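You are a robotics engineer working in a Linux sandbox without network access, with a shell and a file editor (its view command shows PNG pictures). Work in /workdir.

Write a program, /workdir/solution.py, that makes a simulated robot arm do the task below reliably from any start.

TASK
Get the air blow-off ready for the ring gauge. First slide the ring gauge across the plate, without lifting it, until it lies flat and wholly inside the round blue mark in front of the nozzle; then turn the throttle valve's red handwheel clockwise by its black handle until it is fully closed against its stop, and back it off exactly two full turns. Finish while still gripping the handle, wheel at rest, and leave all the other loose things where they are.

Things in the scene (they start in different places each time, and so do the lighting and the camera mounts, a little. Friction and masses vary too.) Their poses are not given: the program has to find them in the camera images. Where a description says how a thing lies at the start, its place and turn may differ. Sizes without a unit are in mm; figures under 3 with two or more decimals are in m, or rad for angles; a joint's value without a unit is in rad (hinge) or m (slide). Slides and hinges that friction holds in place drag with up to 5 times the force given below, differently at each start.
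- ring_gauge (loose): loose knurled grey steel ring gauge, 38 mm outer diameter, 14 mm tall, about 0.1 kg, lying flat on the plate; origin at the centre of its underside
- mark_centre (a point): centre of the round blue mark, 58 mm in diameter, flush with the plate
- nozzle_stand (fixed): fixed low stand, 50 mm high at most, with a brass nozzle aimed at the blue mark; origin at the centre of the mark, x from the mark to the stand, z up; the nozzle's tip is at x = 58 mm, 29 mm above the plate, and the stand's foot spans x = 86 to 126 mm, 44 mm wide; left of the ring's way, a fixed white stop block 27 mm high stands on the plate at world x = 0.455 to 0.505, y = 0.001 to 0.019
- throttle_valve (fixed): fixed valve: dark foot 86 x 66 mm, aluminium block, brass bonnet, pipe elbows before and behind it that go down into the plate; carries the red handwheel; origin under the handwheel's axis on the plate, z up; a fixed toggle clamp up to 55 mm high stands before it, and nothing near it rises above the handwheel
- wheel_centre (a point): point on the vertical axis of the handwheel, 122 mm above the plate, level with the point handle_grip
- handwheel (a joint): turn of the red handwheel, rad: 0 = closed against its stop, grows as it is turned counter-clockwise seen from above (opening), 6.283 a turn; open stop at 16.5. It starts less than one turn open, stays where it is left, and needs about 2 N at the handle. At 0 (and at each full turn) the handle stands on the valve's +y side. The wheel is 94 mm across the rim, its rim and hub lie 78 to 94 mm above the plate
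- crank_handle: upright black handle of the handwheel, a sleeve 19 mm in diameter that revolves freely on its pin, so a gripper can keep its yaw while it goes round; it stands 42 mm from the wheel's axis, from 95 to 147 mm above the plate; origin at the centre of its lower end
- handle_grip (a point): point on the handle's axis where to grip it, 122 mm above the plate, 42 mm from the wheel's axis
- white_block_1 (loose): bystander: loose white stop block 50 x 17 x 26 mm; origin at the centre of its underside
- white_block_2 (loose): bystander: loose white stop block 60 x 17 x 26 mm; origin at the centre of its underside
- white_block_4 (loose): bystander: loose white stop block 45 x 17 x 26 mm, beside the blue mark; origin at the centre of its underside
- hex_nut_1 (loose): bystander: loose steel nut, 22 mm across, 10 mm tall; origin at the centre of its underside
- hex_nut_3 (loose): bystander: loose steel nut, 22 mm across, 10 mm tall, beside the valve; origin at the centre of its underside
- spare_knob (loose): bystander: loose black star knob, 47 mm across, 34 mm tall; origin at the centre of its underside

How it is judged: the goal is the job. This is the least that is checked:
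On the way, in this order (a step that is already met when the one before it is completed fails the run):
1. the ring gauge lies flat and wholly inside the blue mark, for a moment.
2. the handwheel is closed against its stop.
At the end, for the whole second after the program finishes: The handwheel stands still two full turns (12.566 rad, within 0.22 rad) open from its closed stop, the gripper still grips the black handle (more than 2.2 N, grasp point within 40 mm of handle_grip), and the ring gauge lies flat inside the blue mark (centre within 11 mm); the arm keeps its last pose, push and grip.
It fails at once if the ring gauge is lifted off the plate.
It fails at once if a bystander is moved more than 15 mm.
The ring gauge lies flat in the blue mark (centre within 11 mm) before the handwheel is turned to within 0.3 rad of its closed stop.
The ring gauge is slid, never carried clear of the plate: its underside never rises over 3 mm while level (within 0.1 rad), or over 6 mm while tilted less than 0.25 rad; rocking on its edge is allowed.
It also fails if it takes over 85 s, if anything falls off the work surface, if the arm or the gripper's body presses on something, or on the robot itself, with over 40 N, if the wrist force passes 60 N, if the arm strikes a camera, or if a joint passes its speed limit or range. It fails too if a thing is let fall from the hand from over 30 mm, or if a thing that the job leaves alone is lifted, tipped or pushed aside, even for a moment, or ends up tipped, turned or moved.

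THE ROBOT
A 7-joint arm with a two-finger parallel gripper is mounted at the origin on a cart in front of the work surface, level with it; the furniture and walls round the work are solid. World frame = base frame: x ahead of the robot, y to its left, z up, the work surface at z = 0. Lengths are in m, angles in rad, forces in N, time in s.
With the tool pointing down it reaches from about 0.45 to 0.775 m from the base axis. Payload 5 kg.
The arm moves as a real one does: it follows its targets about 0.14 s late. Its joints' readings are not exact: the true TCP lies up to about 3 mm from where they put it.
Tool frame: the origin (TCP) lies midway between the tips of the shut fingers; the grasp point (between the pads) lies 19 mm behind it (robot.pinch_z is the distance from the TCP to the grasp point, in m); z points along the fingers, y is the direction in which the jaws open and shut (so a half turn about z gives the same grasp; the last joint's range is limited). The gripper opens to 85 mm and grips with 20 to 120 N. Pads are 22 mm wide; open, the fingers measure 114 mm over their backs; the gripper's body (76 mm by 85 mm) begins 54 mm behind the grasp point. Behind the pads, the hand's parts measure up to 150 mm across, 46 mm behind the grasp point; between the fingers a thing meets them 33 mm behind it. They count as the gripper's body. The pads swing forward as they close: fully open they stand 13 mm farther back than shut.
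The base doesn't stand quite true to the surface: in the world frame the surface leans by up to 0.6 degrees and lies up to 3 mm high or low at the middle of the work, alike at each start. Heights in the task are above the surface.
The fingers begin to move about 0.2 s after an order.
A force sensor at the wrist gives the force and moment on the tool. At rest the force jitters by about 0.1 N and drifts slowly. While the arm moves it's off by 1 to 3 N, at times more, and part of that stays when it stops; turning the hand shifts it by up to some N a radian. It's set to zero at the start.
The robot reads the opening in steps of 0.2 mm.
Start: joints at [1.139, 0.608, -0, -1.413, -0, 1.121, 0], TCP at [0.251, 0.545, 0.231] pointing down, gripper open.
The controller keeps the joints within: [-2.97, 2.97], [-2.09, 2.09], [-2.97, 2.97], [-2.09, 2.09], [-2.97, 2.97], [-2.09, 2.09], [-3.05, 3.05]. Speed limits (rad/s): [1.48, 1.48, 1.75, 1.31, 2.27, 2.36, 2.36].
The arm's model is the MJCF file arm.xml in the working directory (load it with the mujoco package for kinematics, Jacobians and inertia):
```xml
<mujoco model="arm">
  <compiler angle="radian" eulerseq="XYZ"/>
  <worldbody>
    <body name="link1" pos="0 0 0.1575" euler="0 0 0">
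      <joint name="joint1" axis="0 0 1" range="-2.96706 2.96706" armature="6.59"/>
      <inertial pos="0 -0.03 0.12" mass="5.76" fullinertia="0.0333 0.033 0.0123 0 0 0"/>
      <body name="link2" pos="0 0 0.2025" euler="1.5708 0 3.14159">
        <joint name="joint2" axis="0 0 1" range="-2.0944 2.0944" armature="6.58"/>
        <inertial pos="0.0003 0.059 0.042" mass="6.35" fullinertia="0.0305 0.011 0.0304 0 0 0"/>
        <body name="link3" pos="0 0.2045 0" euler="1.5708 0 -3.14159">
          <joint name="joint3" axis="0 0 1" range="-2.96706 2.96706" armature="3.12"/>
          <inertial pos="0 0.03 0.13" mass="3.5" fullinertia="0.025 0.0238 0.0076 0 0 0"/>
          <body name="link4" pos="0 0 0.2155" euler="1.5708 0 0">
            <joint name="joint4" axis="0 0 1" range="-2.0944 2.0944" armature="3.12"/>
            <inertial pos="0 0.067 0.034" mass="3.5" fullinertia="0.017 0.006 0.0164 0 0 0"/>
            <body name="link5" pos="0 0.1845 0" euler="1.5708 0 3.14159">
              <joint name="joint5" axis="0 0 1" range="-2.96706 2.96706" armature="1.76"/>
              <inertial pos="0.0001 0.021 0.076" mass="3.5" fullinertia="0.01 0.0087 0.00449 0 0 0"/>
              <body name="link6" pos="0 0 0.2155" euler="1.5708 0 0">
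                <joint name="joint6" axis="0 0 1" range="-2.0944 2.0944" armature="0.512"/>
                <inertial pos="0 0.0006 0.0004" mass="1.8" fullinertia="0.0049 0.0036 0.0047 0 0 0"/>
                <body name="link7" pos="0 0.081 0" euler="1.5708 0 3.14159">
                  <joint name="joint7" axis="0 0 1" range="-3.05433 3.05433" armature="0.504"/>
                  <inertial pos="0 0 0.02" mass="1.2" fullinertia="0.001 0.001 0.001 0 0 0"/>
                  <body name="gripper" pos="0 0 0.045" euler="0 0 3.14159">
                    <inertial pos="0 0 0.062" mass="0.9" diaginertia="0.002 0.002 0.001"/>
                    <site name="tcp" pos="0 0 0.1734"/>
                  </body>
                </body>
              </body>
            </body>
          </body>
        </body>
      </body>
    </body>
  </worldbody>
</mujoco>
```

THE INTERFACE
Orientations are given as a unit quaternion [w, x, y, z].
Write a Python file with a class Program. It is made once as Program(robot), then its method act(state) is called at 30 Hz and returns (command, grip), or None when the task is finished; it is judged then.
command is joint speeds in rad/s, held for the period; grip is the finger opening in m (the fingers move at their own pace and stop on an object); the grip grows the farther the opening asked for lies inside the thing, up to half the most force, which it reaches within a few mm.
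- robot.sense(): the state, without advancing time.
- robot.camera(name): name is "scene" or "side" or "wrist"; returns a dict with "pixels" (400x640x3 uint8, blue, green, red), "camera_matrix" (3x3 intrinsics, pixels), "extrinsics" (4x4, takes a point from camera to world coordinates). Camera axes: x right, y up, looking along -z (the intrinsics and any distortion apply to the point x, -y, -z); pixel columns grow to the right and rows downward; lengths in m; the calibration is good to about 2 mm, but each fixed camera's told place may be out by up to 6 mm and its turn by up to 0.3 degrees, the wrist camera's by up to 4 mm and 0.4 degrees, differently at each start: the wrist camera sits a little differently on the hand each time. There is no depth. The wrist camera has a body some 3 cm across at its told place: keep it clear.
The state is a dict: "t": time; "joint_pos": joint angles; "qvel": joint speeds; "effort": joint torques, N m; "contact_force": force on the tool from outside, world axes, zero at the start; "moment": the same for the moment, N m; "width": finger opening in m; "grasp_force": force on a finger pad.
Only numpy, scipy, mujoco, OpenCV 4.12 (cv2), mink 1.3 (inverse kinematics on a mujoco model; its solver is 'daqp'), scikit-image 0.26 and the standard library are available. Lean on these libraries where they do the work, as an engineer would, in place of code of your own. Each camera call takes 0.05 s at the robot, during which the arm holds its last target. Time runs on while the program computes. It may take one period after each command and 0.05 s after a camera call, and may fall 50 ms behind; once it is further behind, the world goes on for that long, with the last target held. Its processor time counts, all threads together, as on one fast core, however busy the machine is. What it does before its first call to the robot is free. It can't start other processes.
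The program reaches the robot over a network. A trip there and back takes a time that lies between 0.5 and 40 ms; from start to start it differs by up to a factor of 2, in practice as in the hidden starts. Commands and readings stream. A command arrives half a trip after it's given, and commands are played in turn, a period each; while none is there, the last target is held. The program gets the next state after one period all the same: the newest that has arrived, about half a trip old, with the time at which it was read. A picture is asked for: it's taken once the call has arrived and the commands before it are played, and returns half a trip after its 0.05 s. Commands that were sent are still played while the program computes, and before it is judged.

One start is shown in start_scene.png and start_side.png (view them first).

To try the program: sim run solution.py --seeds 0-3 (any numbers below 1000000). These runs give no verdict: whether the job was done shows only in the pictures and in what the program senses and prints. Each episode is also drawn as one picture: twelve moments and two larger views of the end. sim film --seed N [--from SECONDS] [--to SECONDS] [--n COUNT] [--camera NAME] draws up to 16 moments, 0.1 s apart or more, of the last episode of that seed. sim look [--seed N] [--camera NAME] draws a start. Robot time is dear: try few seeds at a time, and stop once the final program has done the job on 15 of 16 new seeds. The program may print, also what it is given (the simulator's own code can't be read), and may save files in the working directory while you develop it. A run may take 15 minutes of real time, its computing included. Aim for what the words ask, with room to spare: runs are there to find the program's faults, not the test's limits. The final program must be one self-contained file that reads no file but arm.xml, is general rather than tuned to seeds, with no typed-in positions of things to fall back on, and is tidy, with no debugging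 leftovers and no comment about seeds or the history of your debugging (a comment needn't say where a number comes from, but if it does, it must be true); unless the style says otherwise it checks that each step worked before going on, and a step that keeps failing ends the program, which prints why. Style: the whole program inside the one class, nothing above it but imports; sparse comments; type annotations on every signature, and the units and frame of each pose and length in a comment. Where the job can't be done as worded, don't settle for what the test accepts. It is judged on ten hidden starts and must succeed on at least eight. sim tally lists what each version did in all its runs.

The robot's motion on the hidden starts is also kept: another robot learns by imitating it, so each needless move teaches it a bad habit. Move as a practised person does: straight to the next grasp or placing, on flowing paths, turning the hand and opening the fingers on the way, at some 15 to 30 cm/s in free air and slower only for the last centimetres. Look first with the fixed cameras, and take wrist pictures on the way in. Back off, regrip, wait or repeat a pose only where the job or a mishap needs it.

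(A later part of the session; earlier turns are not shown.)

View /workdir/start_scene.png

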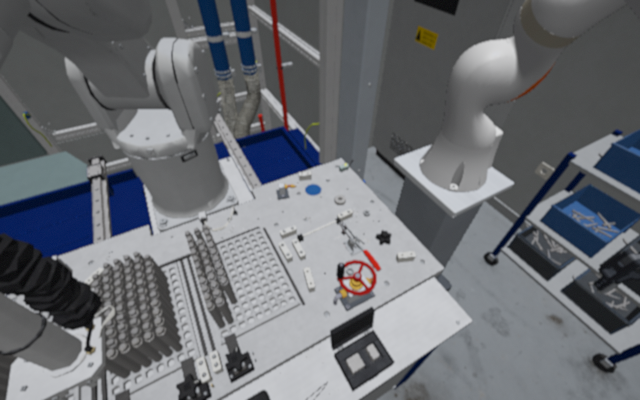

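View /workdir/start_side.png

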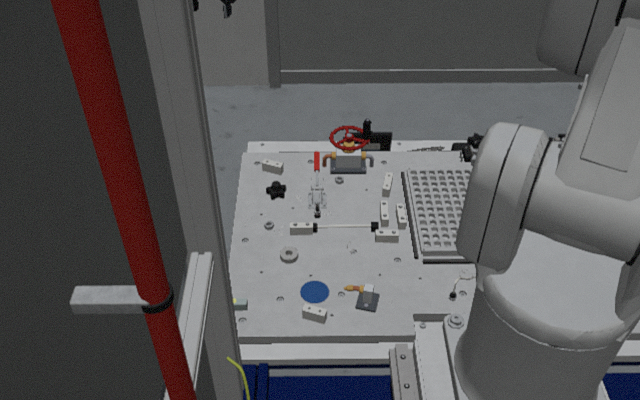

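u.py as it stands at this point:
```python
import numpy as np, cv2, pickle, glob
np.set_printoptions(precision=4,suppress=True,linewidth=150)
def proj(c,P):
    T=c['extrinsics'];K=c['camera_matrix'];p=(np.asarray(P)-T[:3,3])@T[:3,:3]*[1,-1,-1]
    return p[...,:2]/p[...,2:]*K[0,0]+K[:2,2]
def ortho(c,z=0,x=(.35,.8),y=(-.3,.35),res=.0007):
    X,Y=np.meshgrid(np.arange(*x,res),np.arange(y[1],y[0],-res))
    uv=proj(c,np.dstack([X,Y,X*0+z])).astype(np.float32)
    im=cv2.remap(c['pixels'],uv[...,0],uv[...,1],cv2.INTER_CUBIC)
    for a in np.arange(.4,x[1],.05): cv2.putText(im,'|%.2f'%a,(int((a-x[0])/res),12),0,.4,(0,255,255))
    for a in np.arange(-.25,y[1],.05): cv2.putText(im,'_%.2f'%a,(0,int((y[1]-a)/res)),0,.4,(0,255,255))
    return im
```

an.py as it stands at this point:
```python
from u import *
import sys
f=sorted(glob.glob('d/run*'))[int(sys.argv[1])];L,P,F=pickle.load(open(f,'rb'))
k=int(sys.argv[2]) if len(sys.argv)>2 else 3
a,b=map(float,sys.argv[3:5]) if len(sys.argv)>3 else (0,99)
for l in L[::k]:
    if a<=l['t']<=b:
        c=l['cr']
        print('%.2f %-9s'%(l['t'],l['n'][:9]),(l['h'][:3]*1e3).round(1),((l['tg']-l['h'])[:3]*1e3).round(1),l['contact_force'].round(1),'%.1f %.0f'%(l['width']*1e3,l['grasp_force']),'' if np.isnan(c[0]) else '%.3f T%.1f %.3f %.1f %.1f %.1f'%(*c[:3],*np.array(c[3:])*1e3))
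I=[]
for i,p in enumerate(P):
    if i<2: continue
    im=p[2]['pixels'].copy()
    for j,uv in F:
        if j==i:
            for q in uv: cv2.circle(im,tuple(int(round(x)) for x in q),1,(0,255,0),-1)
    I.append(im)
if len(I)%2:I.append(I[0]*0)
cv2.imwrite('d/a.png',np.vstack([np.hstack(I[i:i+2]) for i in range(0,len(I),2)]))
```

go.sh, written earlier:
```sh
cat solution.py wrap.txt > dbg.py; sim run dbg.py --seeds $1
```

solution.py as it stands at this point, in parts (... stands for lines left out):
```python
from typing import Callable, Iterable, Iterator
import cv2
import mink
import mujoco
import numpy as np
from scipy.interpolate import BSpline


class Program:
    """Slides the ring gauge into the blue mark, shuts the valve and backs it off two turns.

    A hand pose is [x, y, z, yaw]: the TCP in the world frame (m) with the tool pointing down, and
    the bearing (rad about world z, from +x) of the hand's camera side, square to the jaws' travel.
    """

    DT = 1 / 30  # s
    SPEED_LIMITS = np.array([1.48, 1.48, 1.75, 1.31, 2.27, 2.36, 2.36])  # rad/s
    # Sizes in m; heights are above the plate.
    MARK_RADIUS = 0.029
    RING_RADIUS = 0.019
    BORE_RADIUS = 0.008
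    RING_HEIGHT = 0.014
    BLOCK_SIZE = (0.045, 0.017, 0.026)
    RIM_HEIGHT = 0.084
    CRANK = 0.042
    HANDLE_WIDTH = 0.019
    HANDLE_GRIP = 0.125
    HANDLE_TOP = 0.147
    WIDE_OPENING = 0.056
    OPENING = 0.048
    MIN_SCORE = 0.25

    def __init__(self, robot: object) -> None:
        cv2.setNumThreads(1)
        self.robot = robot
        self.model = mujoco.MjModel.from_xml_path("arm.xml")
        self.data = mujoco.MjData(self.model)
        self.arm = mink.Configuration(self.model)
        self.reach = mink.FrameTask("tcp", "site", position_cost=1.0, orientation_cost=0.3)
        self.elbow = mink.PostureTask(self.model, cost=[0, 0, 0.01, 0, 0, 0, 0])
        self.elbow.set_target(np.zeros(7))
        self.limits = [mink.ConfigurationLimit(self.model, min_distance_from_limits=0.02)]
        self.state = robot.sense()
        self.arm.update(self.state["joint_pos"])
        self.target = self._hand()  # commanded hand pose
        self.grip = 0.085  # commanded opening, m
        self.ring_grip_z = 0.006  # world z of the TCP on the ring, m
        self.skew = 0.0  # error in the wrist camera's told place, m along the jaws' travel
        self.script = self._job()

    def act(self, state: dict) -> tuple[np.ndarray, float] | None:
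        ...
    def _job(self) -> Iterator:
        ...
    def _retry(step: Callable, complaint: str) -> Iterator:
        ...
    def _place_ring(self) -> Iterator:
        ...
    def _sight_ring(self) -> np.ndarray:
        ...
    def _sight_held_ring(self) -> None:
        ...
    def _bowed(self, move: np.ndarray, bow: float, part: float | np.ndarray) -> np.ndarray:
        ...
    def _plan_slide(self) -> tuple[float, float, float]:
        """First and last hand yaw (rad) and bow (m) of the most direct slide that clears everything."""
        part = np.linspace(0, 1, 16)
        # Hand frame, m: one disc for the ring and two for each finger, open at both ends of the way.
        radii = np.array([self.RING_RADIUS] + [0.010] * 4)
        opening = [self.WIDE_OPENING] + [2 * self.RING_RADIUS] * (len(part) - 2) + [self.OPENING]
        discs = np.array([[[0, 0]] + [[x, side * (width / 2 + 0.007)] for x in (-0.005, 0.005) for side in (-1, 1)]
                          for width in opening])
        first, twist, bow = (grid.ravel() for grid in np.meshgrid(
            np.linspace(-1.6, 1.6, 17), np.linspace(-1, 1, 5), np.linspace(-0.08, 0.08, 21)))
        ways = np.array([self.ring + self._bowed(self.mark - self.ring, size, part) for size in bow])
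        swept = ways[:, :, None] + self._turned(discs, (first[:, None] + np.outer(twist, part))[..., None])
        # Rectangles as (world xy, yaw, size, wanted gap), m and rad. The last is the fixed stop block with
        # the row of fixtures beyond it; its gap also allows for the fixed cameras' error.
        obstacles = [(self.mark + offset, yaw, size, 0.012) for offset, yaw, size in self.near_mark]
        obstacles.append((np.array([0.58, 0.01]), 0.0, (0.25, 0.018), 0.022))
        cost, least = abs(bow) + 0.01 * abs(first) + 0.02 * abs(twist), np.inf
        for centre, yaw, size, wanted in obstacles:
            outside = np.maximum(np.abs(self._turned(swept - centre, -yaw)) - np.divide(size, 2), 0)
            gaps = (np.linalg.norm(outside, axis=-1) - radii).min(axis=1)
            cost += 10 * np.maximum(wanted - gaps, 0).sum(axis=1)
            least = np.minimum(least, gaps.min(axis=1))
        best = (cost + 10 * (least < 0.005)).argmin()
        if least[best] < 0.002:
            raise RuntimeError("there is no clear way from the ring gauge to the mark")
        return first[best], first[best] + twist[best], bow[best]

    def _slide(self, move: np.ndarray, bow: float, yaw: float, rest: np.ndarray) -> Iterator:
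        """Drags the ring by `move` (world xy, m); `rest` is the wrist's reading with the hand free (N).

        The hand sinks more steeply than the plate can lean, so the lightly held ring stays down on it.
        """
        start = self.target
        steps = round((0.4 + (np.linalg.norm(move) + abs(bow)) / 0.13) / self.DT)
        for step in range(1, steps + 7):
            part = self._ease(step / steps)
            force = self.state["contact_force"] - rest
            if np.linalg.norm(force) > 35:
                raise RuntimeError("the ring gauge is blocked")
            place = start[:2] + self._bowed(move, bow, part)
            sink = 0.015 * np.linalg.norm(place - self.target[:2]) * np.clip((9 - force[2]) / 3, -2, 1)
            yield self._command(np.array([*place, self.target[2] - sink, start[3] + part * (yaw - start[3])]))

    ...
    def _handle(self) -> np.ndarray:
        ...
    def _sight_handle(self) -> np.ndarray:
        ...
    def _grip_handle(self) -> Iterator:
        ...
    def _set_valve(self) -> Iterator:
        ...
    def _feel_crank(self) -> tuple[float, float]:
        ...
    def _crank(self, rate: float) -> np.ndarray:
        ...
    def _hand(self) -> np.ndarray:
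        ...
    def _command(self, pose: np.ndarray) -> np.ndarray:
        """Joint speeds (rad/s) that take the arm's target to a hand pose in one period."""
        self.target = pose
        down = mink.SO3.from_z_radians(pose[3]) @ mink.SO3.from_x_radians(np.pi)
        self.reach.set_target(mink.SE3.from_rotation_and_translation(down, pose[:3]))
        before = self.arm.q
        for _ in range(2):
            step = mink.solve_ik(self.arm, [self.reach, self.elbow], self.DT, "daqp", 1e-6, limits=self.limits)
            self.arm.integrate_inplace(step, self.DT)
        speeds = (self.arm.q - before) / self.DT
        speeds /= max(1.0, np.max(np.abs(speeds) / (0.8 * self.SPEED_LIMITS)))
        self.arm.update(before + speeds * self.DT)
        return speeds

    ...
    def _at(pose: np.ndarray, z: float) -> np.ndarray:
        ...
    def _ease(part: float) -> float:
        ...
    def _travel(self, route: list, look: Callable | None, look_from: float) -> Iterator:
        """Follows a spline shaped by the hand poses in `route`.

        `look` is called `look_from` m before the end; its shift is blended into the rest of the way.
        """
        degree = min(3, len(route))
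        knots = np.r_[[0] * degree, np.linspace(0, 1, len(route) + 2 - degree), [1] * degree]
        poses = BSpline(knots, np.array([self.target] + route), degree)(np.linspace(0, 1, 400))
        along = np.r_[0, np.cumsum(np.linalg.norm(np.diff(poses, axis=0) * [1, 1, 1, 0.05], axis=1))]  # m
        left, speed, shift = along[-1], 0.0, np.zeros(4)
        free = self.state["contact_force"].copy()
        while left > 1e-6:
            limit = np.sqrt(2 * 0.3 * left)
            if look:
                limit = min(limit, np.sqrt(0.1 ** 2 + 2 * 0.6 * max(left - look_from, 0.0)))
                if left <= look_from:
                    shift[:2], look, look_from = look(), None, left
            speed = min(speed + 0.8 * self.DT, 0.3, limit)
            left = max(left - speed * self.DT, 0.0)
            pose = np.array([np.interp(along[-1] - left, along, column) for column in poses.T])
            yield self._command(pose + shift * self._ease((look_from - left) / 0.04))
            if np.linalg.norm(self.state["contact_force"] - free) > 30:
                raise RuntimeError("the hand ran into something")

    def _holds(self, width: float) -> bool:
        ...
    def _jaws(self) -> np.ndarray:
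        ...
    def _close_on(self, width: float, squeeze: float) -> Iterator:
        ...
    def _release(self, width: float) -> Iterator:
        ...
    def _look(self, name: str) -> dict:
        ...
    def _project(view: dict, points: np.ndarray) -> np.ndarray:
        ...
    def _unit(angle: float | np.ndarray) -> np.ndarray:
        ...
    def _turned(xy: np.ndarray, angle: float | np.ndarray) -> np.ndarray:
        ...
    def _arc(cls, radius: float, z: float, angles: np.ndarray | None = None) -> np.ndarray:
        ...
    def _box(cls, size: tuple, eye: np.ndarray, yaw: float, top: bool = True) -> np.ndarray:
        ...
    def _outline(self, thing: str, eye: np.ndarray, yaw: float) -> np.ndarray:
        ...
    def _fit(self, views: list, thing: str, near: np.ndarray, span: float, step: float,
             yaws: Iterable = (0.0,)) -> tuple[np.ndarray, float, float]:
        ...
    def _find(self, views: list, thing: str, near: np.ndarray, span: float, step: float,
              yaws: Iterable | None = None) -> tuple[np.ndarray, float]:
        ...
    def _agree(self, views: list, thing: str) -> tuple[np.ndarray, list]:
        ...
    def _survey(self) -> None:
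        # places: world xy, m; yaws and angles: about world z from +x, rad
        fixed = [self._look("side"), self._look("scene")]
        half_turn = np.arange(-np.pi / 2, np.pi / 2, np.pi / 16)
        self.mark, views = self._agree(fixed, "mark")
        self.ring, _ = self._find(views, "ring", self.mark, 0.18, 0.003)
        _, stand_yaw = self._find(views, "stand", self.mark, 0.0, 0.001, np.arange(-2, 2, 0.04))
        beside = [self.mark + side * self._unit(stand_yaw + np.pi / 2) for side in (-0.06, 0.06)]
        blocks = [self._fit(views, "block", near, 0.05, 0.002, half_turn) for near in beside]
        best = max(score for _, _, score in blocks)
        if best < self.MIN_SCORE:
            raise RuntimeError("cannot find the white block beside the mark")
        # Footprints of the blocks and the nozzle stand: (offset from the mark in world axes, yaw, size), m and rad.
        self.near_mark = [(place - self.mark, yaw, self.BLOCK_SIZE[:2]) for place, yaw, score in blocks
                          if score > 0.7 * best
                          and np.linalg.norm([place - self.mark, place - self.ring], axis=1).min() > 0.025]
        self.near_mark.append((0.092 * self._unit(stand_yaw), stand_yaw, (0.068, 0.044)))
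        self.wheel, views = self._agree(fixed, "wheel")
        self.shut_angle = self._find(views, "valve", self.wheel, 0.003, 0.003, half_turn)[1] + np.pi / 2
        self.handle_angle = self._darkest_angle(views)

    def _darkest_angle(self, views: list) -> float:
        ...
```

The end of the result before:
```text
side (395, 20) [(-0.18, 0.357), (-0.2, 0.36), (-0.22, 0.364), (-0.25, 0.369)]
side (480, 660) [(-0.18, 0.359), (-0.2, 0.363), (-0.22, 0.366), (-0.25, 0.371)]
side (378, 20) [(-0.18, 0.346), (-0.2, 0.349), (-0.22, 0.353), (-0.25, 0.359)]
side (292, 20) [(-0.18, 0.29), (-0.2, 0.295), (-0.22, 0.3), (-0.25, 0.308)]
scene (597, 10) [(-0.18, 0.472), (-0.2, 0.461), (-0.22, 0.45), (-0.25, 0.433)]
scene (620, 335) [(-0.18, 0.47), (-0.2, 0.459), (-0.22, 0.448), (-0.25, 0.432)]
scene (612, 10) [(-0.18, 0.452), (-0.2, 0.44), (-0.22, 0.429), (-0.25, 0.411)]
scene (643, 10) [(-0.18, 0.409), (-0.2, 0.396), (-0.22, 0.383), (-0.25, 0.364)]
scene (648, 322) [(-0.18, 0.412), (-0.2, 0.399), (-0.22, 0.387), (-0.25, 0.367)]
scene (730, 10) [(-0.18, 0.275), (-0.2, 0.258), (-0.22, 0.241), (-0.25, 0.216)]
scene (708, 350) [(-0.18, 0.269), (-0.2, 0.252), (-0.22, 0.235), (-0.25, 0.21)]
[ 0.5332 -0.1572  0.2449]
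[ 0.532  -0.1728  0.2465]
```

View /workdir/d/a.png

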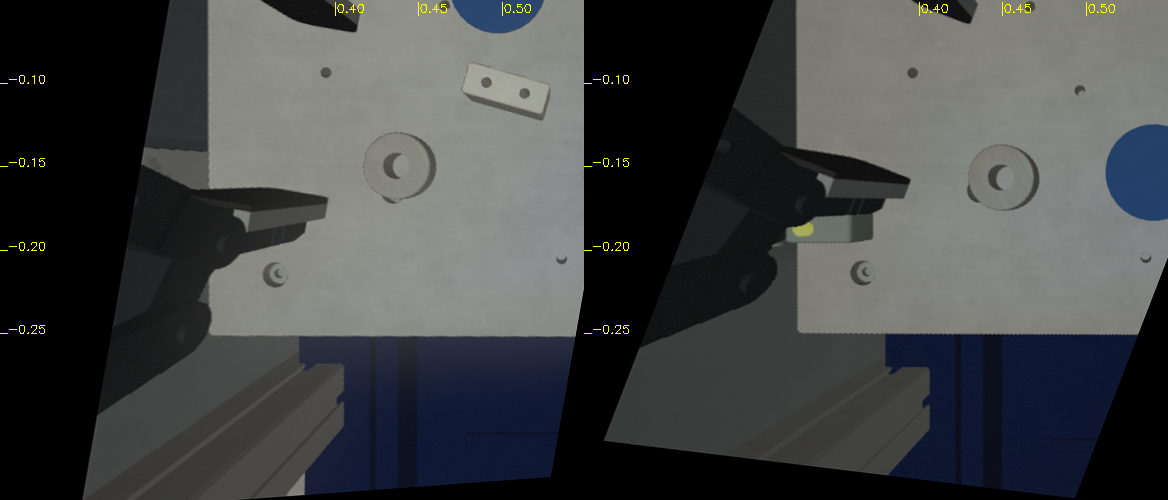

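```bash
cd /workdir; python - <<'E'
s=open('solution.py').read()
def rep(a,b):
    global s
    assert s.count(a)==1,a
    s=s.replace(a,b)
rep("        self.elbow.set_target(np.zeros(7))\n","")
rep('''        before = self.arm.q
''','''        # As the hand goes right, joint 3 takes over the swing to keep the elbow off the door post there.
        rightward = 0.08 * np.logaddexp(0, -np.arctan2(pose[1], pose[0]) / 0.08)  # rad
        self.elbow.set_target(np.array([0, 0, -rightward, 0, 0, 0, 0]))
        before = self.arm.q
''')
rep('''        degree = min(3, len(route))
        knots = np.r_[[0] * degree, np.linspace(0, 1, len(route) + 2 - degree), [1] * degree]
''','''        knots = np.r_[0, 0, 0, np.linspace(0, 1, len(route) - 1), 1, 1, 1]
''')
rep("+ route), degree)","+ route), 3)")
rep("        The hand sinks more steeply than the plate can lean, so the lightly held ring stays down on it.","        The hand sinks or rises as it goes, so that it keeps the ring pressed lightly on the plate.")
rep("    WIDE_OPENING = 0.056\n    OPENING = 0.048\n    MIN_SCORE = 0.25\n","    WIDE_OPENING = 0.056\n    OPENING = 0.048\n\n    MIN_SCORE = 0.25  # least edge match, out of 1, that counts as seen\n")
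rep("square to the jaws' travel.\n","square to the jaws' travel.\n    Steps are generators that yield joint speeds (rad/s), one set per period.\n")
open('solution.py','w').write(s)
from u import *
import solution
D=pickle.load(open(sorted(glob.glob('d/start*'))[7],'rb'))
class R:
    def sense(s):return D['s']
p=solution.Program(R())
for t in ([.531,-.198,.07,.2],[.44,-.2,.006,0],[.42,-.04,.006,1.6],[.61,-.16,.006,-2.6],[.69,.25,.1,0]):
    for i in range(100):p._command(np.array(t))
    print(p.arm.q,p.arm.data.body('link4').xpos,p.arm.data.site('tcp').xpos)
E
sh go.sh 6; sim film --seed 6 --from 4.4 --to 7.6 --n 9 --camera wrist
```

```text
[-0.1074  0.8039 -0.3578 -1.6159  0.3636  0.7883 -0.8234] [ 0.3007 -0.0324  0.6514] [ 0.531 -0.198  0.07 ]
[-0.0932  0.8329 -0.427  -1.8724  0.6058  0.5682 -0.9188] [ 0.3094 -0.0289  0.6426] [ 0.44  -0.2    0.006]
[ 0.0027  0.7176 -0.1163 -2.0517  0.2055  0.383  -1.8761] [0.2762 0.0007 0.6764] [ 0.42  -0.04   0.006]
[ 1.2122  0.0412 -0.9983 -0.8837 -1.0566  1.0927 -2.8971] [0.0061 0.0162 0.7796] [ 0.5459 -0.0949  1.0164]
[ 0.3481  1.0696 -0.001  -0.9193  0.001   1.1527  0.3472] [0.3463 0.1256 0.5618] [0.69 0.25 0.1 ]
seed 6: ran (18.96 s, 0.39 s of it while the program computed)
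  peaks (forces smoothed over 0.04 s; joint_speed as a share of its limit): {'wrist_N': 18.85, 'joint_speed': 0.57}
  printed:
    plan [ 0.2   -0.8    0.032] ring [ 0.5404 -0.196 ] mark [ 0.5848 -0.082 ]
    ring [-9.2 -2. ] 0.000 sc 0.74 | ring [0.  0.2] 0.000 sc 0.78 | ring [-0.6 -0. ] 0.000 sc 0.75 | mark [1.  1.2] 0.000 sc 0.46 | wheel [ 3.6 -1. ] 0.000 sc 0.58 | spokes [-0.2 -0.2] -0.060 sc 0.49 | Done: ring 2.3 mm from the mark's centre, valve 12.560 rad open, handle held with 60 N
    end w 0.0178 gf 59.6 F [ 3.2 -4.1  0.2]
    stop-vs-seen -0.026 turned 12.566
    d/run_1799216794205.pkl
    {'_travel': 6, '_close_on': 6, '_slide': 16, '_release': 11, '_set_valve': 20, 'end': 5} skew 0.2 slide Fz min/med 3.0 8.9 gf 15 dz 0.4
    side: ring off 8.1 spoke-vs-valve -0.040
seed 6 drawn, picture: /workdir/pics/film_29_6.png
1 run
picture: /workdir/pics/part_2_6.png
```

View /workdir/pics/part_2_6.png

```bash
cd /workdir; python an.py -1 3 4.7 7.2
```

View /workdir/d/a.png

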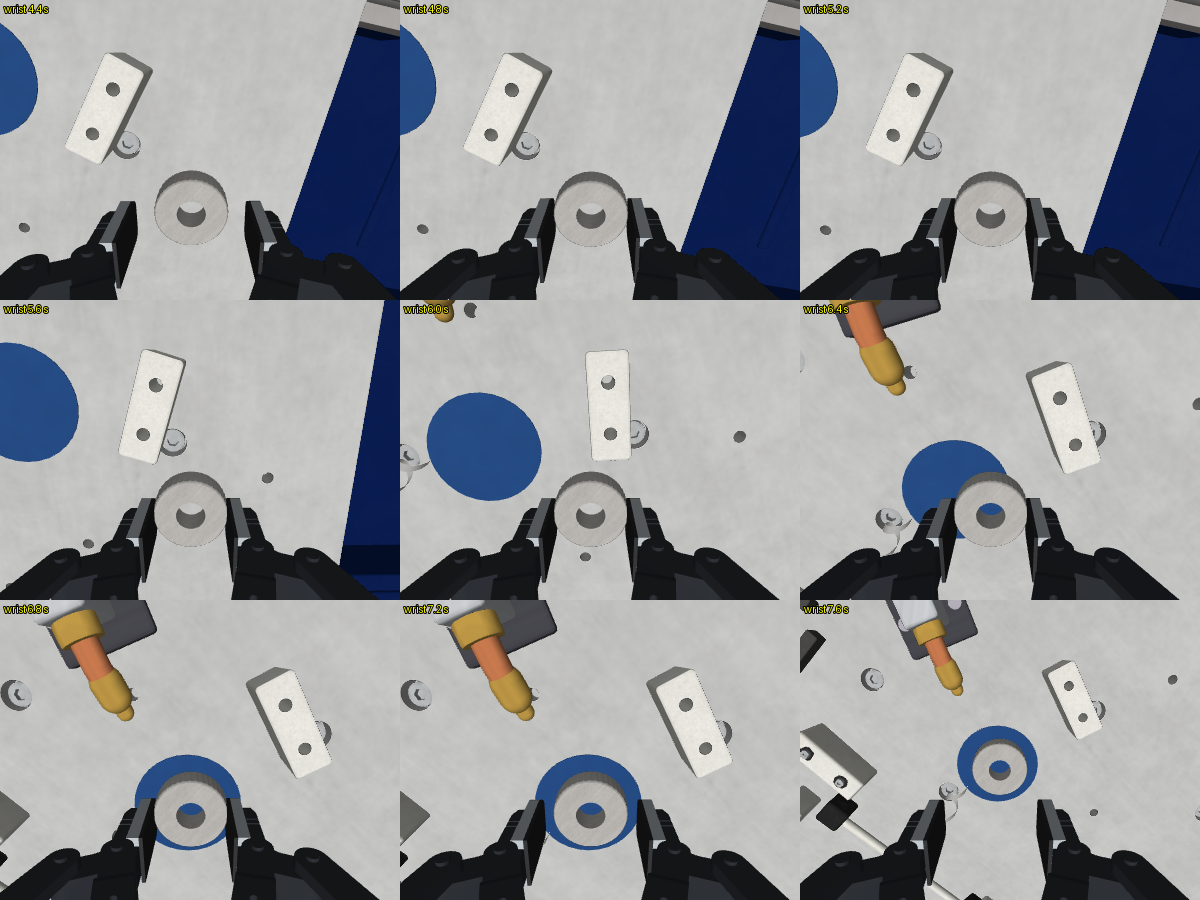

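```text
4.79 _close_on [ 531.2 -198.1    6. ] [ 0. -0. -0.] [ 0.9 -1.3  0.2] 38.7 0 
4.89 _close_on [ 531.2 -198.1    6.1] [-0.  -0.  -0.1] [-0.1 -0.5  5.2] 36.6 14 
5.04 _slide    [ 531.3 -198.1    6.1] [-0.4  0.8 -0.1] [-0.2 -0.5  4.7] 36.6 14 
5.14 _slide    [ 531.2 -197.8    6.1] [-2.1  4.6 -0.2] [ 1.7 -2.7  3. ] 36.6 14 
5.24 _slide    [ 530.2 -195.6    6.1] [-3.9  9.2 -0.3] [ 1.1 -3.1  3. ] 36.6 14 
5.34 _slide    [ 528.2 -190.7    6. ] [-4.8 13.2 -0.4] [ 2.8 -3.   4. ] 36.6 14 
5.44 _slide    [ 525.6 -183.4    6. ] [-4.7 16.3 -0.4] [ 3.1 -3.2  9. ] 36.6 14 
5.54 _slide    [ 523.  -174.1    6. ] [-3.5 18.3 -0.2] [ 2.1 -5.2 14.7] 36.6 15 
5.64 _slide    [ 521.  -163.5    6. ] [-1.1 19.2 -0. ] [ 1.2 -2.9 11. ] 36.6 14 
5.74 _slide    [ 520.2 -152.2    6.1] [ 2.1 19.  -0.1] [-0.2 -3.2  8.6] 36.6 14 
5.84 _slide    [ 521.4 -140.8    6.2] [ 5.4 18.2 -0.2] [-0.8 -4.   7.2] 36.6 14 
5.94 _slide    [ 524.5 -129.9    6.2] [ 8.8 16.8 -0.2] [-0.9 -2.7 11.2] 36.6 14 
6.04 _slide    [ 529.6 -119.8    6.2] [11.6 15.  -0.1] [-0.6 -4.5 11.4] 36.6 15 
6.14 _slide    [ 536.4 -110.7    6.3] [13.5 12.9 -0. ] [-1.  -3.2 10.4] 36.6 14 
6.24 _slide    [ 544.5 -102.9    6.4] [14.2 10.5 -0.1] [-1.1 -2.8 10.4] 36.6 14 
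6.34 _slide    [553.1 -96.4   6.5] [13.4  8.1 -0.1] [-1.6 -1.9  8. ] 36.6 14 
6.44 _slide    [561.4 -91.3   6.5] [11.   5.8 -0.2] [-0.9 -2.3  8.2] 36.6 14 
6.54 _slide    [568.4 -87.7   6.5] [ 7.   3.4 -0.2] [-1.4 -3.9  9.4] 36.6 14 
6.64 _slide    [573.1 -85.5   6.5] [ 2.5  1.3 -0.2] [-1.7 -4.1  9.3] 36.6 14 
6.74 _slide    [575.1 -84.6   6.5] [ 0.5  0.4 -0.3] [-0.9 -3.3 10. ] 36.6 15 
6.89 _release  [575.6 -84.4   6.5] [-0.1  0.2 -0.3] [-1.5 -4.  10.1] 36.6 15 
6.99 _release  [575.7 -84.4   6.5] [-0.1  0.2 -0.3] [-1.6 -3.9 10.2] 36.6 15 
7.09 _release  [575.7 -84.3   6.4] [-0.1  0.1 -0.2] [ 0.1 -2.4 -0. ] 40.0 0 
7.19 _travel   [575.6 -84.2   6.3] [0.  0.  5.3] [ 0.5 -2.7 -0.4] 47.9 0
```

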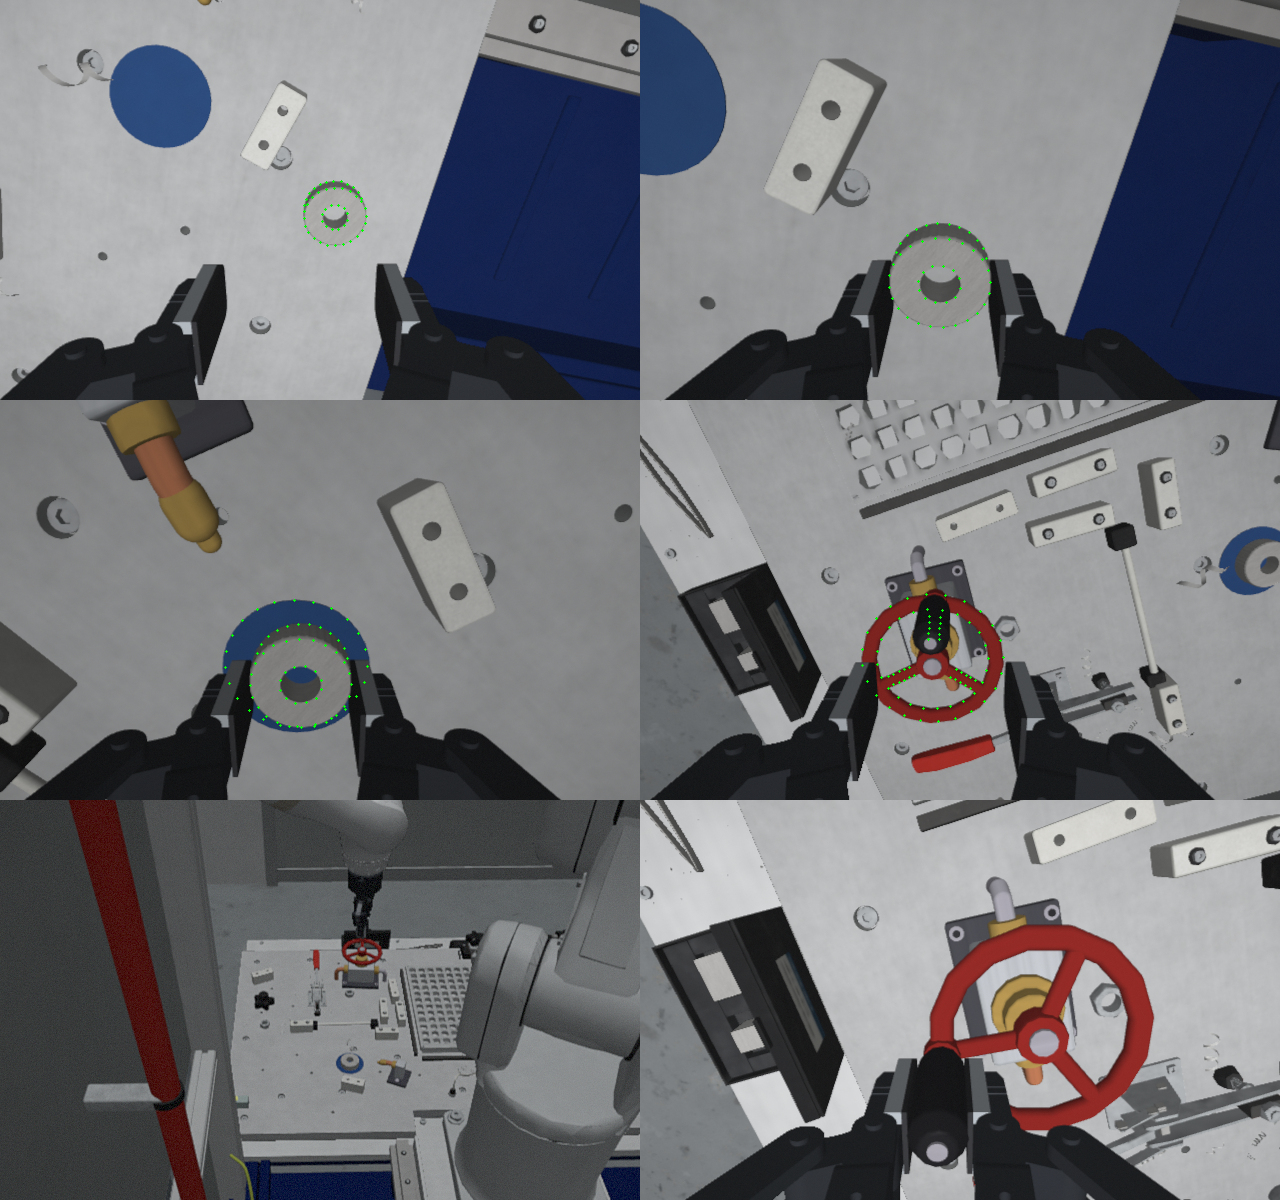

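```bash
cd /workdir; sed -i 's/best = (cost + 10 \* (least < 0.005)).argmin()/best = (cost + 10 * (least < 0.005) + 100 * (abs(first + twist) > 1.95)).argmin()/; s/"ring", self.mark, 0.18, 0.003/"ring", self.mark, 0.21, 0.003/' solution.py
python - <<'E'
from u import *
import solution
for f in sorted(glob.glob('d/start*')):
    D=pickle.load(open(f,'rb'))
    class R:
        def sense(s):return D['s']
        def camera(s,n):return D[n]
    p=solution.Program(R());p._survey();print(p.ring,np.round(p._plan_slide(),3))
E
sim run solution.py --seeds 1000-1007
```

```text
[ 0.452  -0.1548] [-0.2   -1.2    0.024]
[ 0.4678 -0.1248] [-0.2 -0.2  0. ]
[ 0.4646 -0.0622] [0.6 0.6 0. ]
[ 0.502  -0.1052] [0.4 0.4 0. ]
[ 0.5274 -0.0982] [-0.8 -0.8  0. ]
[ 0.4398 -0.0938] [-0.4 -0.4  0. ]
[ 0.4636 -0.06  ] [-1.6 -1.6  0. ]
[ 0.5396 -0.196 ] [ 0.2   -0.8    0.032]
[ 0.4796 -0.1162] [0.6 0.6 0. ]
[ 0.5064 -0.133 ] [0.6 0.6 0. ]
[ 0.4556 -0.1558] [-0.4 -0.4  0. ]
[ 0.5394 -0.0412] [-1.6 -1.6  0. ]
[ 0.54  -0.151] [-0.6 -0.6  0. ]
[ 0.4348 -0.0702] [0. 0. 0.]
[ 0.5474 -0.044 ] [1.4 1.4 0. ]
[ 0.4852 -0.0642] [-0.6 -0.6  0. ]
seed 1000: ran (17.32 s, 0.32 s of it while the program computed)
  peaks (forces smoothed over 0.04 s; joint_speed as a share of its limit): {'wrist_N': 22.13, 'joint_speed': 0.41}
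  printed:
    Done: ring 0.8 mm from the mark's centre, valve 12.552 rad open, handle held with 60 N
seed 1001: ran (17.08 s, 0.32 s of it while the program computed)
  peaks (forces smoothed over 0.04 s; joint_speed as a share of its limit): {'wrist_N': 19.78, 'joint_speed': 0.39}
  printed:
    Done: ring 1.0 mm from the mark's centre, valve 12.559 rad open, handle held with 60 N
seed 1002: ran (17.01 s, 0.34 s of it while the program computed)
  peaks (forces smoothed over 0.04 s; joint_speed as a share of its limit): {'wrist_N': 26.49, 'joint_speed': 0.4}
  printed:
    Done: ring 1.1 mm from the mark's centre, valve 12.558 rad open, handle held with 60 N
seed 1003: ran (17.57 s, 0.3 s of it while the program computed)
  peaks (forces smoothed over 0.04 s; joint_speed as a share of its limit): {'wrist_N': 24.63, 'joint_speed': 0.42}
  printed:
    Done: ring 0.2 mm from the mark's centre, valve 12.560 rad open, handle held with 59 N
seed 1004: ran (17.02 s, 0.35 s of it while the program computed)
  peaks (forces smoothed over 0.04 s; joint_speed as a share of its limit): {'wrist_N': 22.32, 'joint_speed': 0.41}
  printed:
    Done: ring 0.7 mm from the mark's centre, valve 12.551 rad open, handle held with 60 N
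seed 1005: ran (17.89 s, 0.32 s of it while the program computed)
  peaks (forces smoothed over 0.04 s; joint_speed as a share of its limit): {'wrist_N': 24.7, 'joint_speed': 0.41}
  printed:
    Done: ring 0.9 mm from the mark's centre, valve 12.551 rad open, handle held with 60 N
seed 1006: ran (16.8 s, 0.3 s of it while the program computed)
  peaks (forces smoothed over 0.04 s; joint_speed as a share of its limit): {'wrist_N': 27.28, 'joint_speed': 0.41}
  printed:
    Done: ring 1.1 mm from the mark's centre, valve 12.552 rad open, handle held with 60 N
seed 1007: ran (18.22 s, 0.31 s of it while the program computed)
  peaks (forces smoothed over 0.04 s; joint_speed as a share of its limit): {'wrist_N': 29.58, 'joint_speed': 0.4}
  printed:
    Done: ring 0.4 mm from the mark's centre, valve 12.550 rad open, handle held with 60 N
seed 1000 drawn, picture: /workdir/pics/film_37_1000.png
seed 1001 drawn, picture: /workdir/pics/film_37_1001.png
seed 1002 drawn, picture: /workdir/pics/film_37_1002.png
seed 1003 drawn, picture: /workdir/pics/film_37_1003.png
seed 1004 drawn, picture: /workdir/pics/film_37_1004.png
seed 1005 drawn, picture: /workdir/pics/film_37_1005.png
seed 1006 drawn, picture: /workdir/pics/film_37_1006.png
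seed 1007 drawn, picture: /workdir/pics/film_37_1007.png
8 run
```

```bash
cd /workdir; sim run solution.py --seeds 1008-1015 | grep -v -e drawn -e printed; python - <<'E'
from u import *
import subprocess
I=[];J=[]
for s in range(1000,1016):
    im=cv2.imread(glob.glob(f'pics/film_*_{s}.png')[0]);I.append(np.hstack([cv2.resize(im[675:,100:550],(250,250)),im[800:1050,800:1050]]))
    o=subprocess.run(f'sim film --seed {s} --n 2 --camera side',shell=True,capture_output=True,text=True).stdout.split()[-1]
    im=cv2.imread(o);a,b=im[:,:600],im[:,600:];J.append(np.dstack([a[...,1],b[...,1],a[...,1]])[110:400,160:460])
cv2.imwrite('d/a.png',np.vstack([np.hstack(I[i:i+4]) for i in range(0,16,4)]))
cv2.imwrite('d/b.png',cv2.resize(np.vstack([np.hstack(J[i:i+4]) for i in range(0,16,4)]),None,fx=1.4,fy=1.4))
E
sim tally
```

View /workdir/d/a.png

View /workdir/d/b.png

```text
seed 1008: ran (17.74 s, 0.34 s of it while the program computed)
  peaks (forces smoothed over 0.04 s; joint_speed as a share of its limit): {'wrist_N': 27.66, 'joint_speed': 0.4}
    Done: ring 0.5 mm from the mark's centre, valve 12.549 rad open, handle held with 60 N
seed 1009: ran (18.24 s, 0.34 s of it while the program computed)
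  peaks (forces smoothed over 0.04 s; joint_speed as a share of its limit): {'wrist_N': 22.77, 'joint_speed': 0.38}
    Done: ring 1.2 mm from the mark's centre, valve 12.549 rad open, handle held with 60 N
seed 1010: ran (17.46 s, 0.32 s of it while the program computed)
  peaks (forces smoothed over 0.04 s; joint_speed as a share of its limit): {'wrist_N': 25.62, 'joint_speed': 0.39}
    Done: ring 1.5 mm from the mark's centre, valve 12.556 rad open, handle held with 59 N
seed 1011: ran (18.55 s, 0.31 s of it while the program computed)
  peaks (forces smoothed over 0.04 s; joint_speed as a share of its limit): {'wrist_N': 22.71, 'joint_speed': 0.6}
    Done: ring 1.2 mm from the mark's centre, valve 12.556 rad open, handle held with 60 N
seed 1012: ran (17.95 s, 0.25 s of it while the program computed)
  peaks (forces smoothed over 0.04 s; joint_speed as a share of its limit): {'wrist_N': 25.06, 'joint_speed': 0.41}
    Done: ring 0.6 mm from the mark's centre, valve 12.558 rad open, handle held with 59 N
seed 1013: ran (17.67 s, 0.33 s of it while the program computed)
  peaks (forces smoothed over 0.04 s; joint_speed as a share of its limit): {'wrist_N': 25.61, 'joint_speed': 0.41}
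    Done: ring 0.4 mm from the mark's centre, valve 12.558 rad open, handle held with 60 N
seed 1014: ran (17.77 s, 0.28 s of it while the program computed)
  peaks (forces smoothed over 0.04 s; joint_speed as a share of its limit): {'wrist_N': 24.92, 'joint_speed': 0.41}
    Done: ring 0.7 mm from the mark's centre, valve 12.558 rad open, handle held with 60 N
seed 1015: ran (17.67 s, 0.3 s of it while the program computed)
  peaks (forces smoothed over 0.04 s; joint_speed as a share of its limit): {'wrist_N': 26.78, 'joint_speed': 0.44}
    Done: ring 0.3 mm from the mark's centre, valve 12.554 rad open, handle held with 60 N
8 run
version 1, cap.py: 2 runs, on seeds 0-1; peak wrist force 0 N, highest fall 0 mm, largest shift of a thing to be left alone 0 mm
version 2, cap.py: 14 runs, on seeds 2-15; peak wrist force 0 N, highest fall 0 mm, largest shift of a thing to be left alone 0 mm
version 3, dbg.py: 1 runs, on seeds 0; peak wrist force 68 N, highest fall 0 mm, largest shift of a thing to be left alone 0 mm
version 4, dbg.py: 1 runs, on seeds 0; peak wrist force 4 N, highest fall 0 mm, largest shift of a thing to be left alone 0 mm
version 5, dbg.py: 1 runs, on seeds 0; peak wrist force 39 N, highest fall 0 mm, largest shift of a thing to be left alone 0 mm
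version 6, dbg.py: 4 runs, on seeds 0-3; peak wrist force 25 N, highest fall 0 mm, largest shift of a thing to be left alone 0 mm
version 7, dbg.py: 5 runs, on seeds 6-7,9-11; peak wrist force 25 N, highest fall 0 mm, largest shift of a thing to be left alone 0 mm
version 8, dbg.py: 1 runs, on seeds 6; peak wrist force 19 N, highest fall 0 mm, largest shift of a thing to be left alone 0 mm
version 9, solution.py as it stands: 16 runs, on seeds 1000-1015; peak wrist force 30 N, highest fall 0 mm, largest shift of a thing to be left alone 0 mm
```

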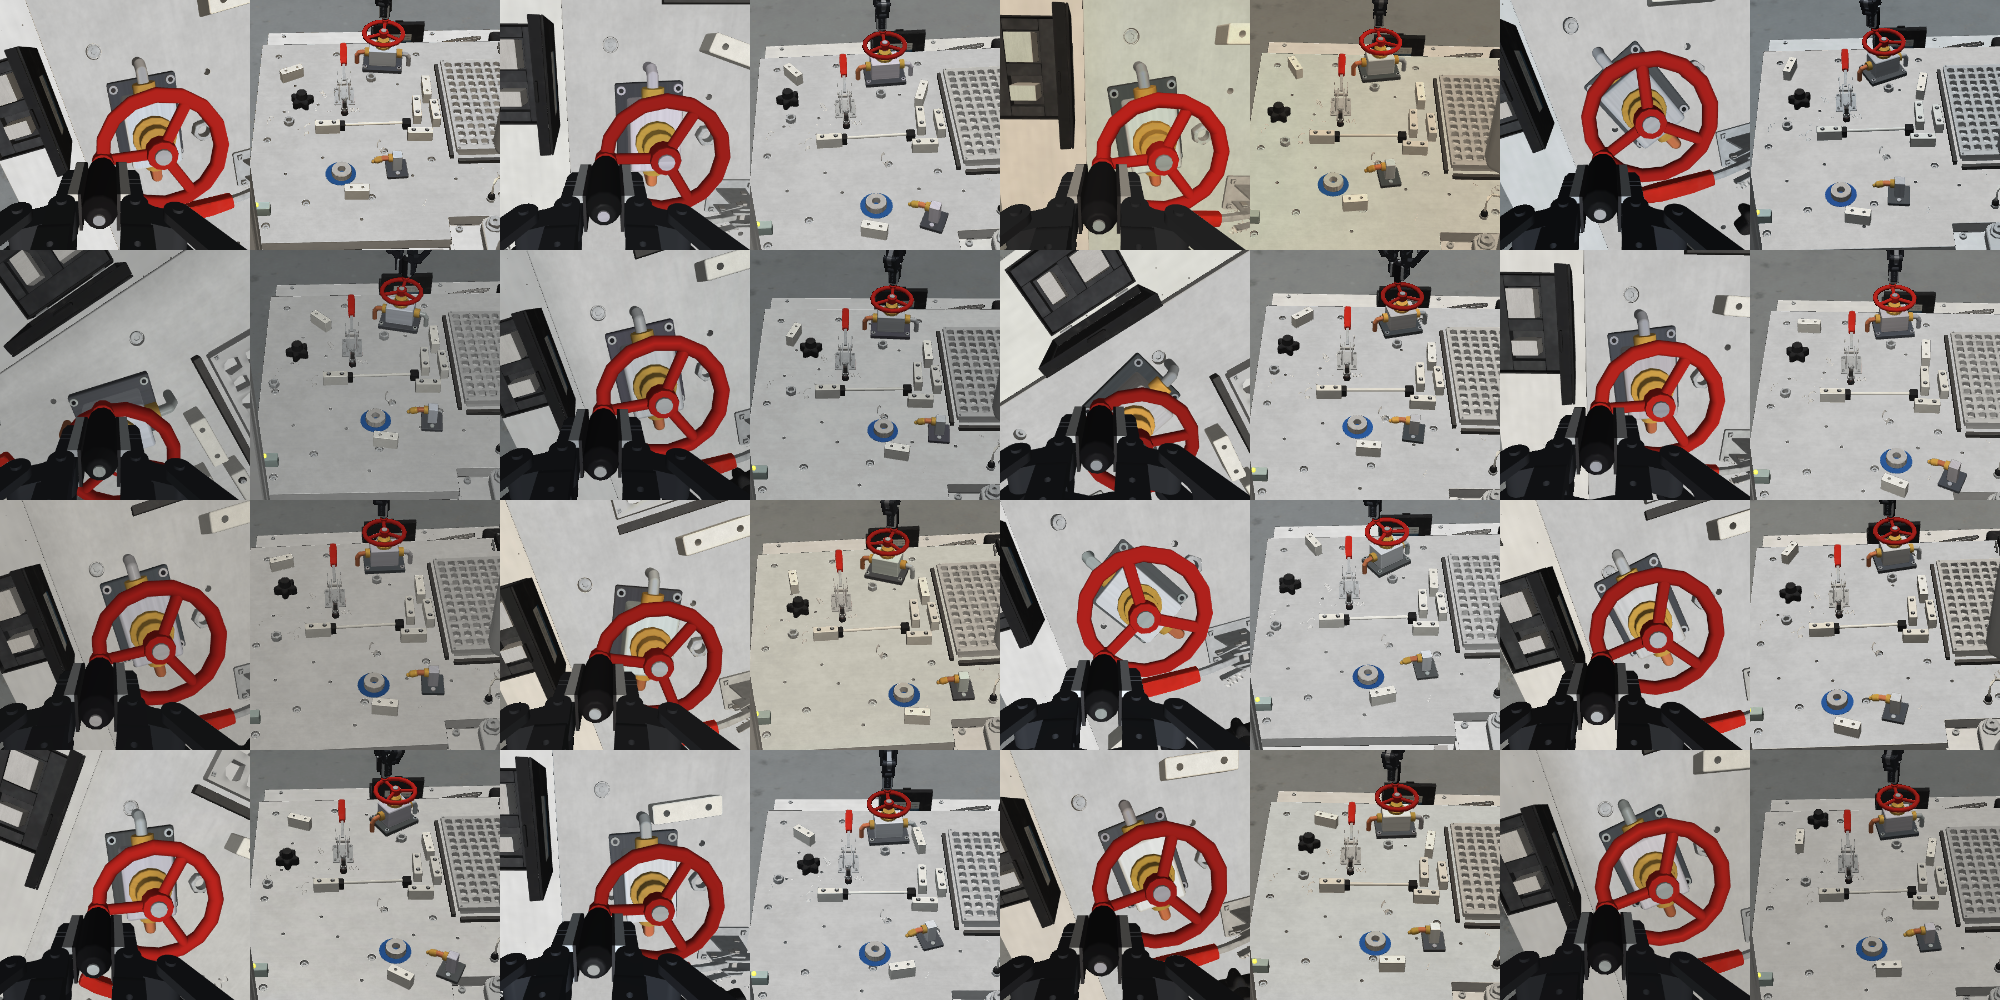

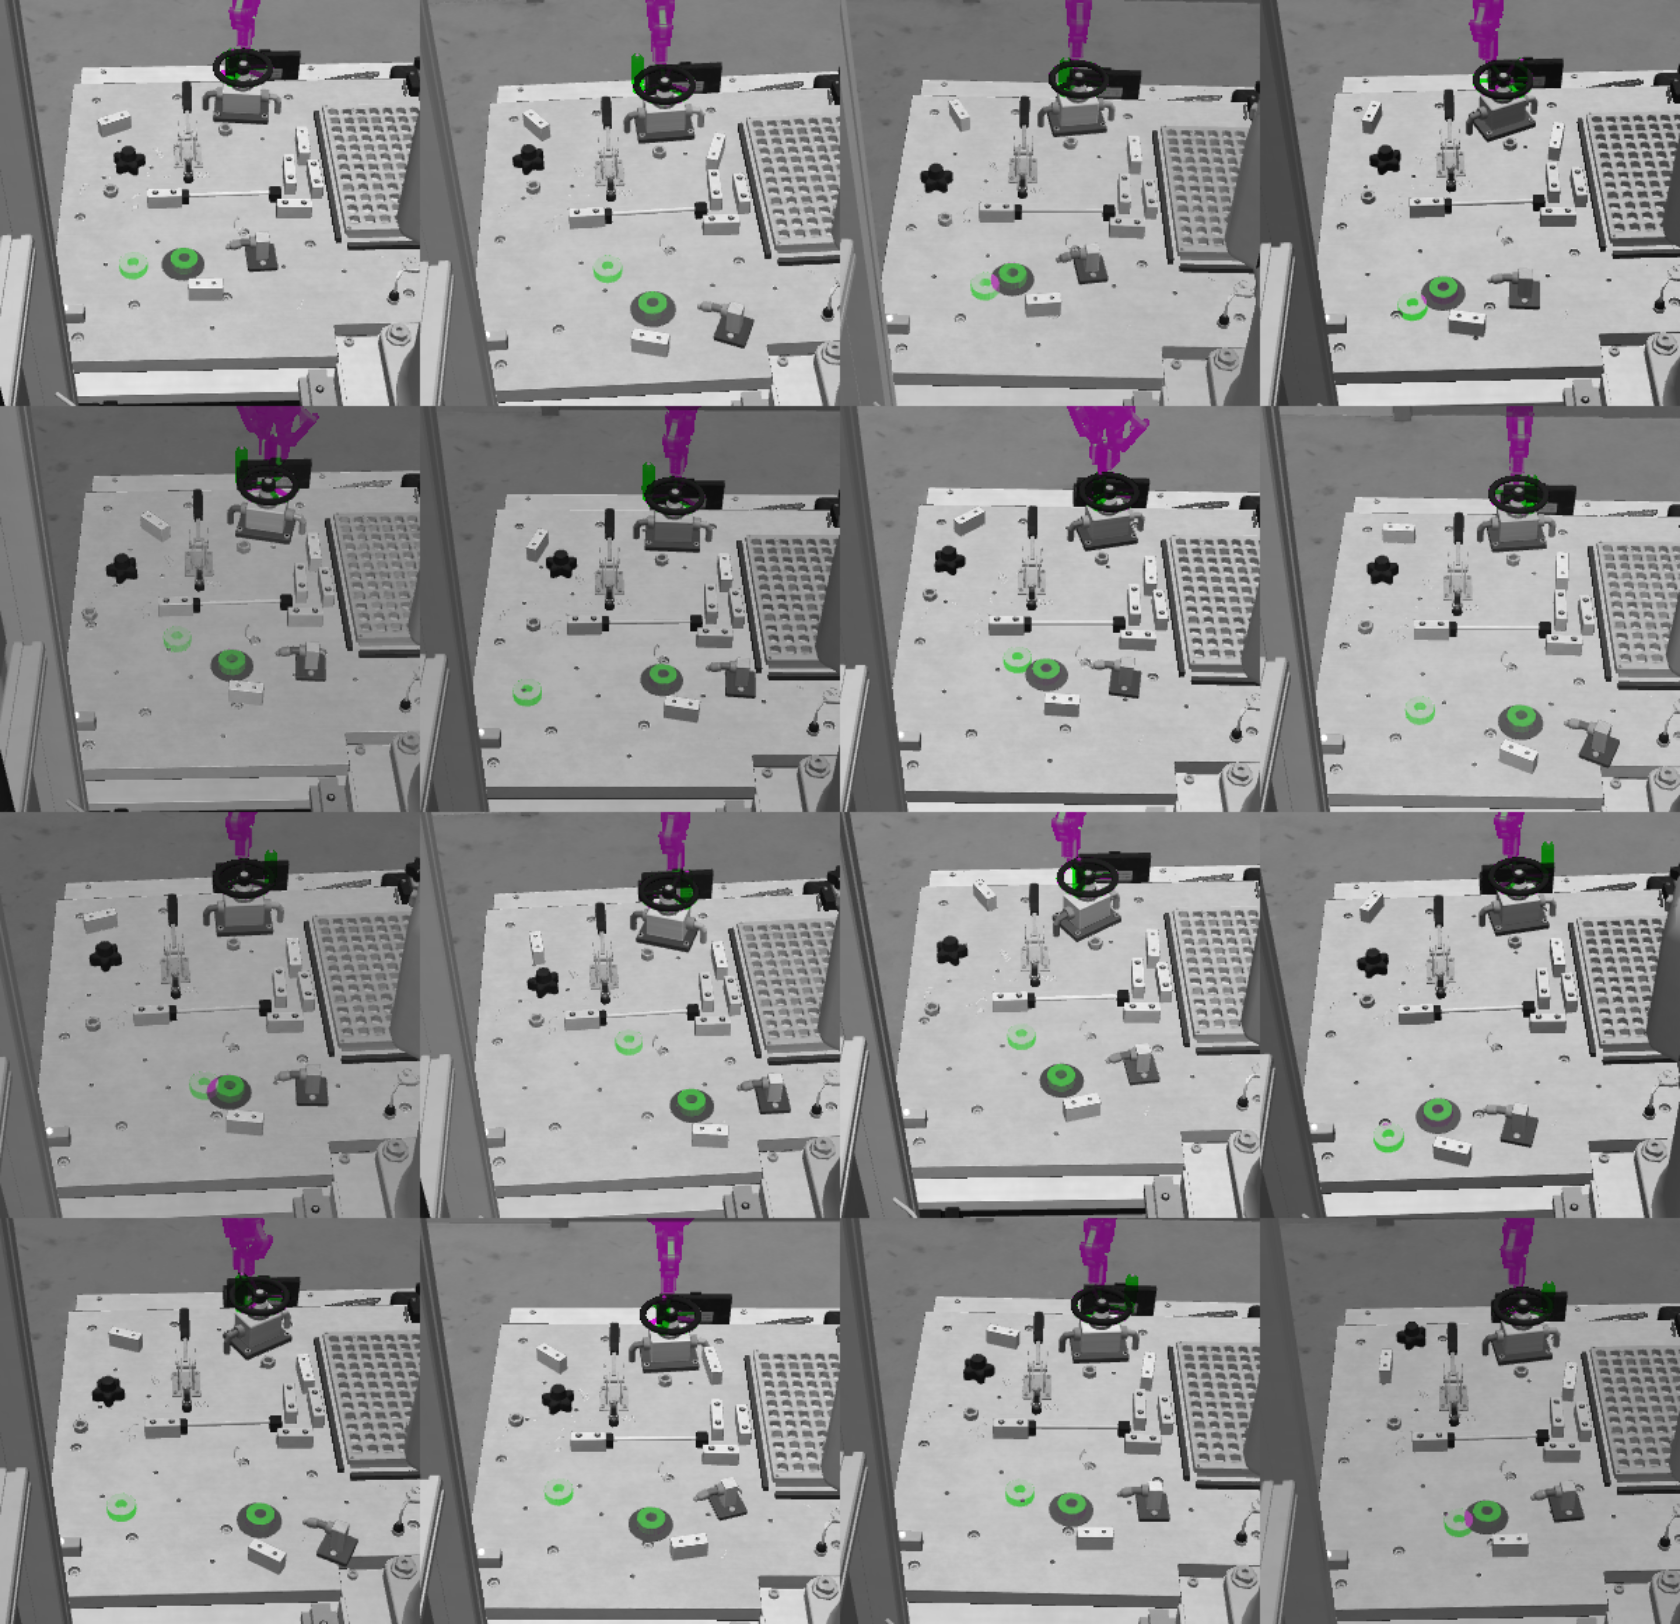

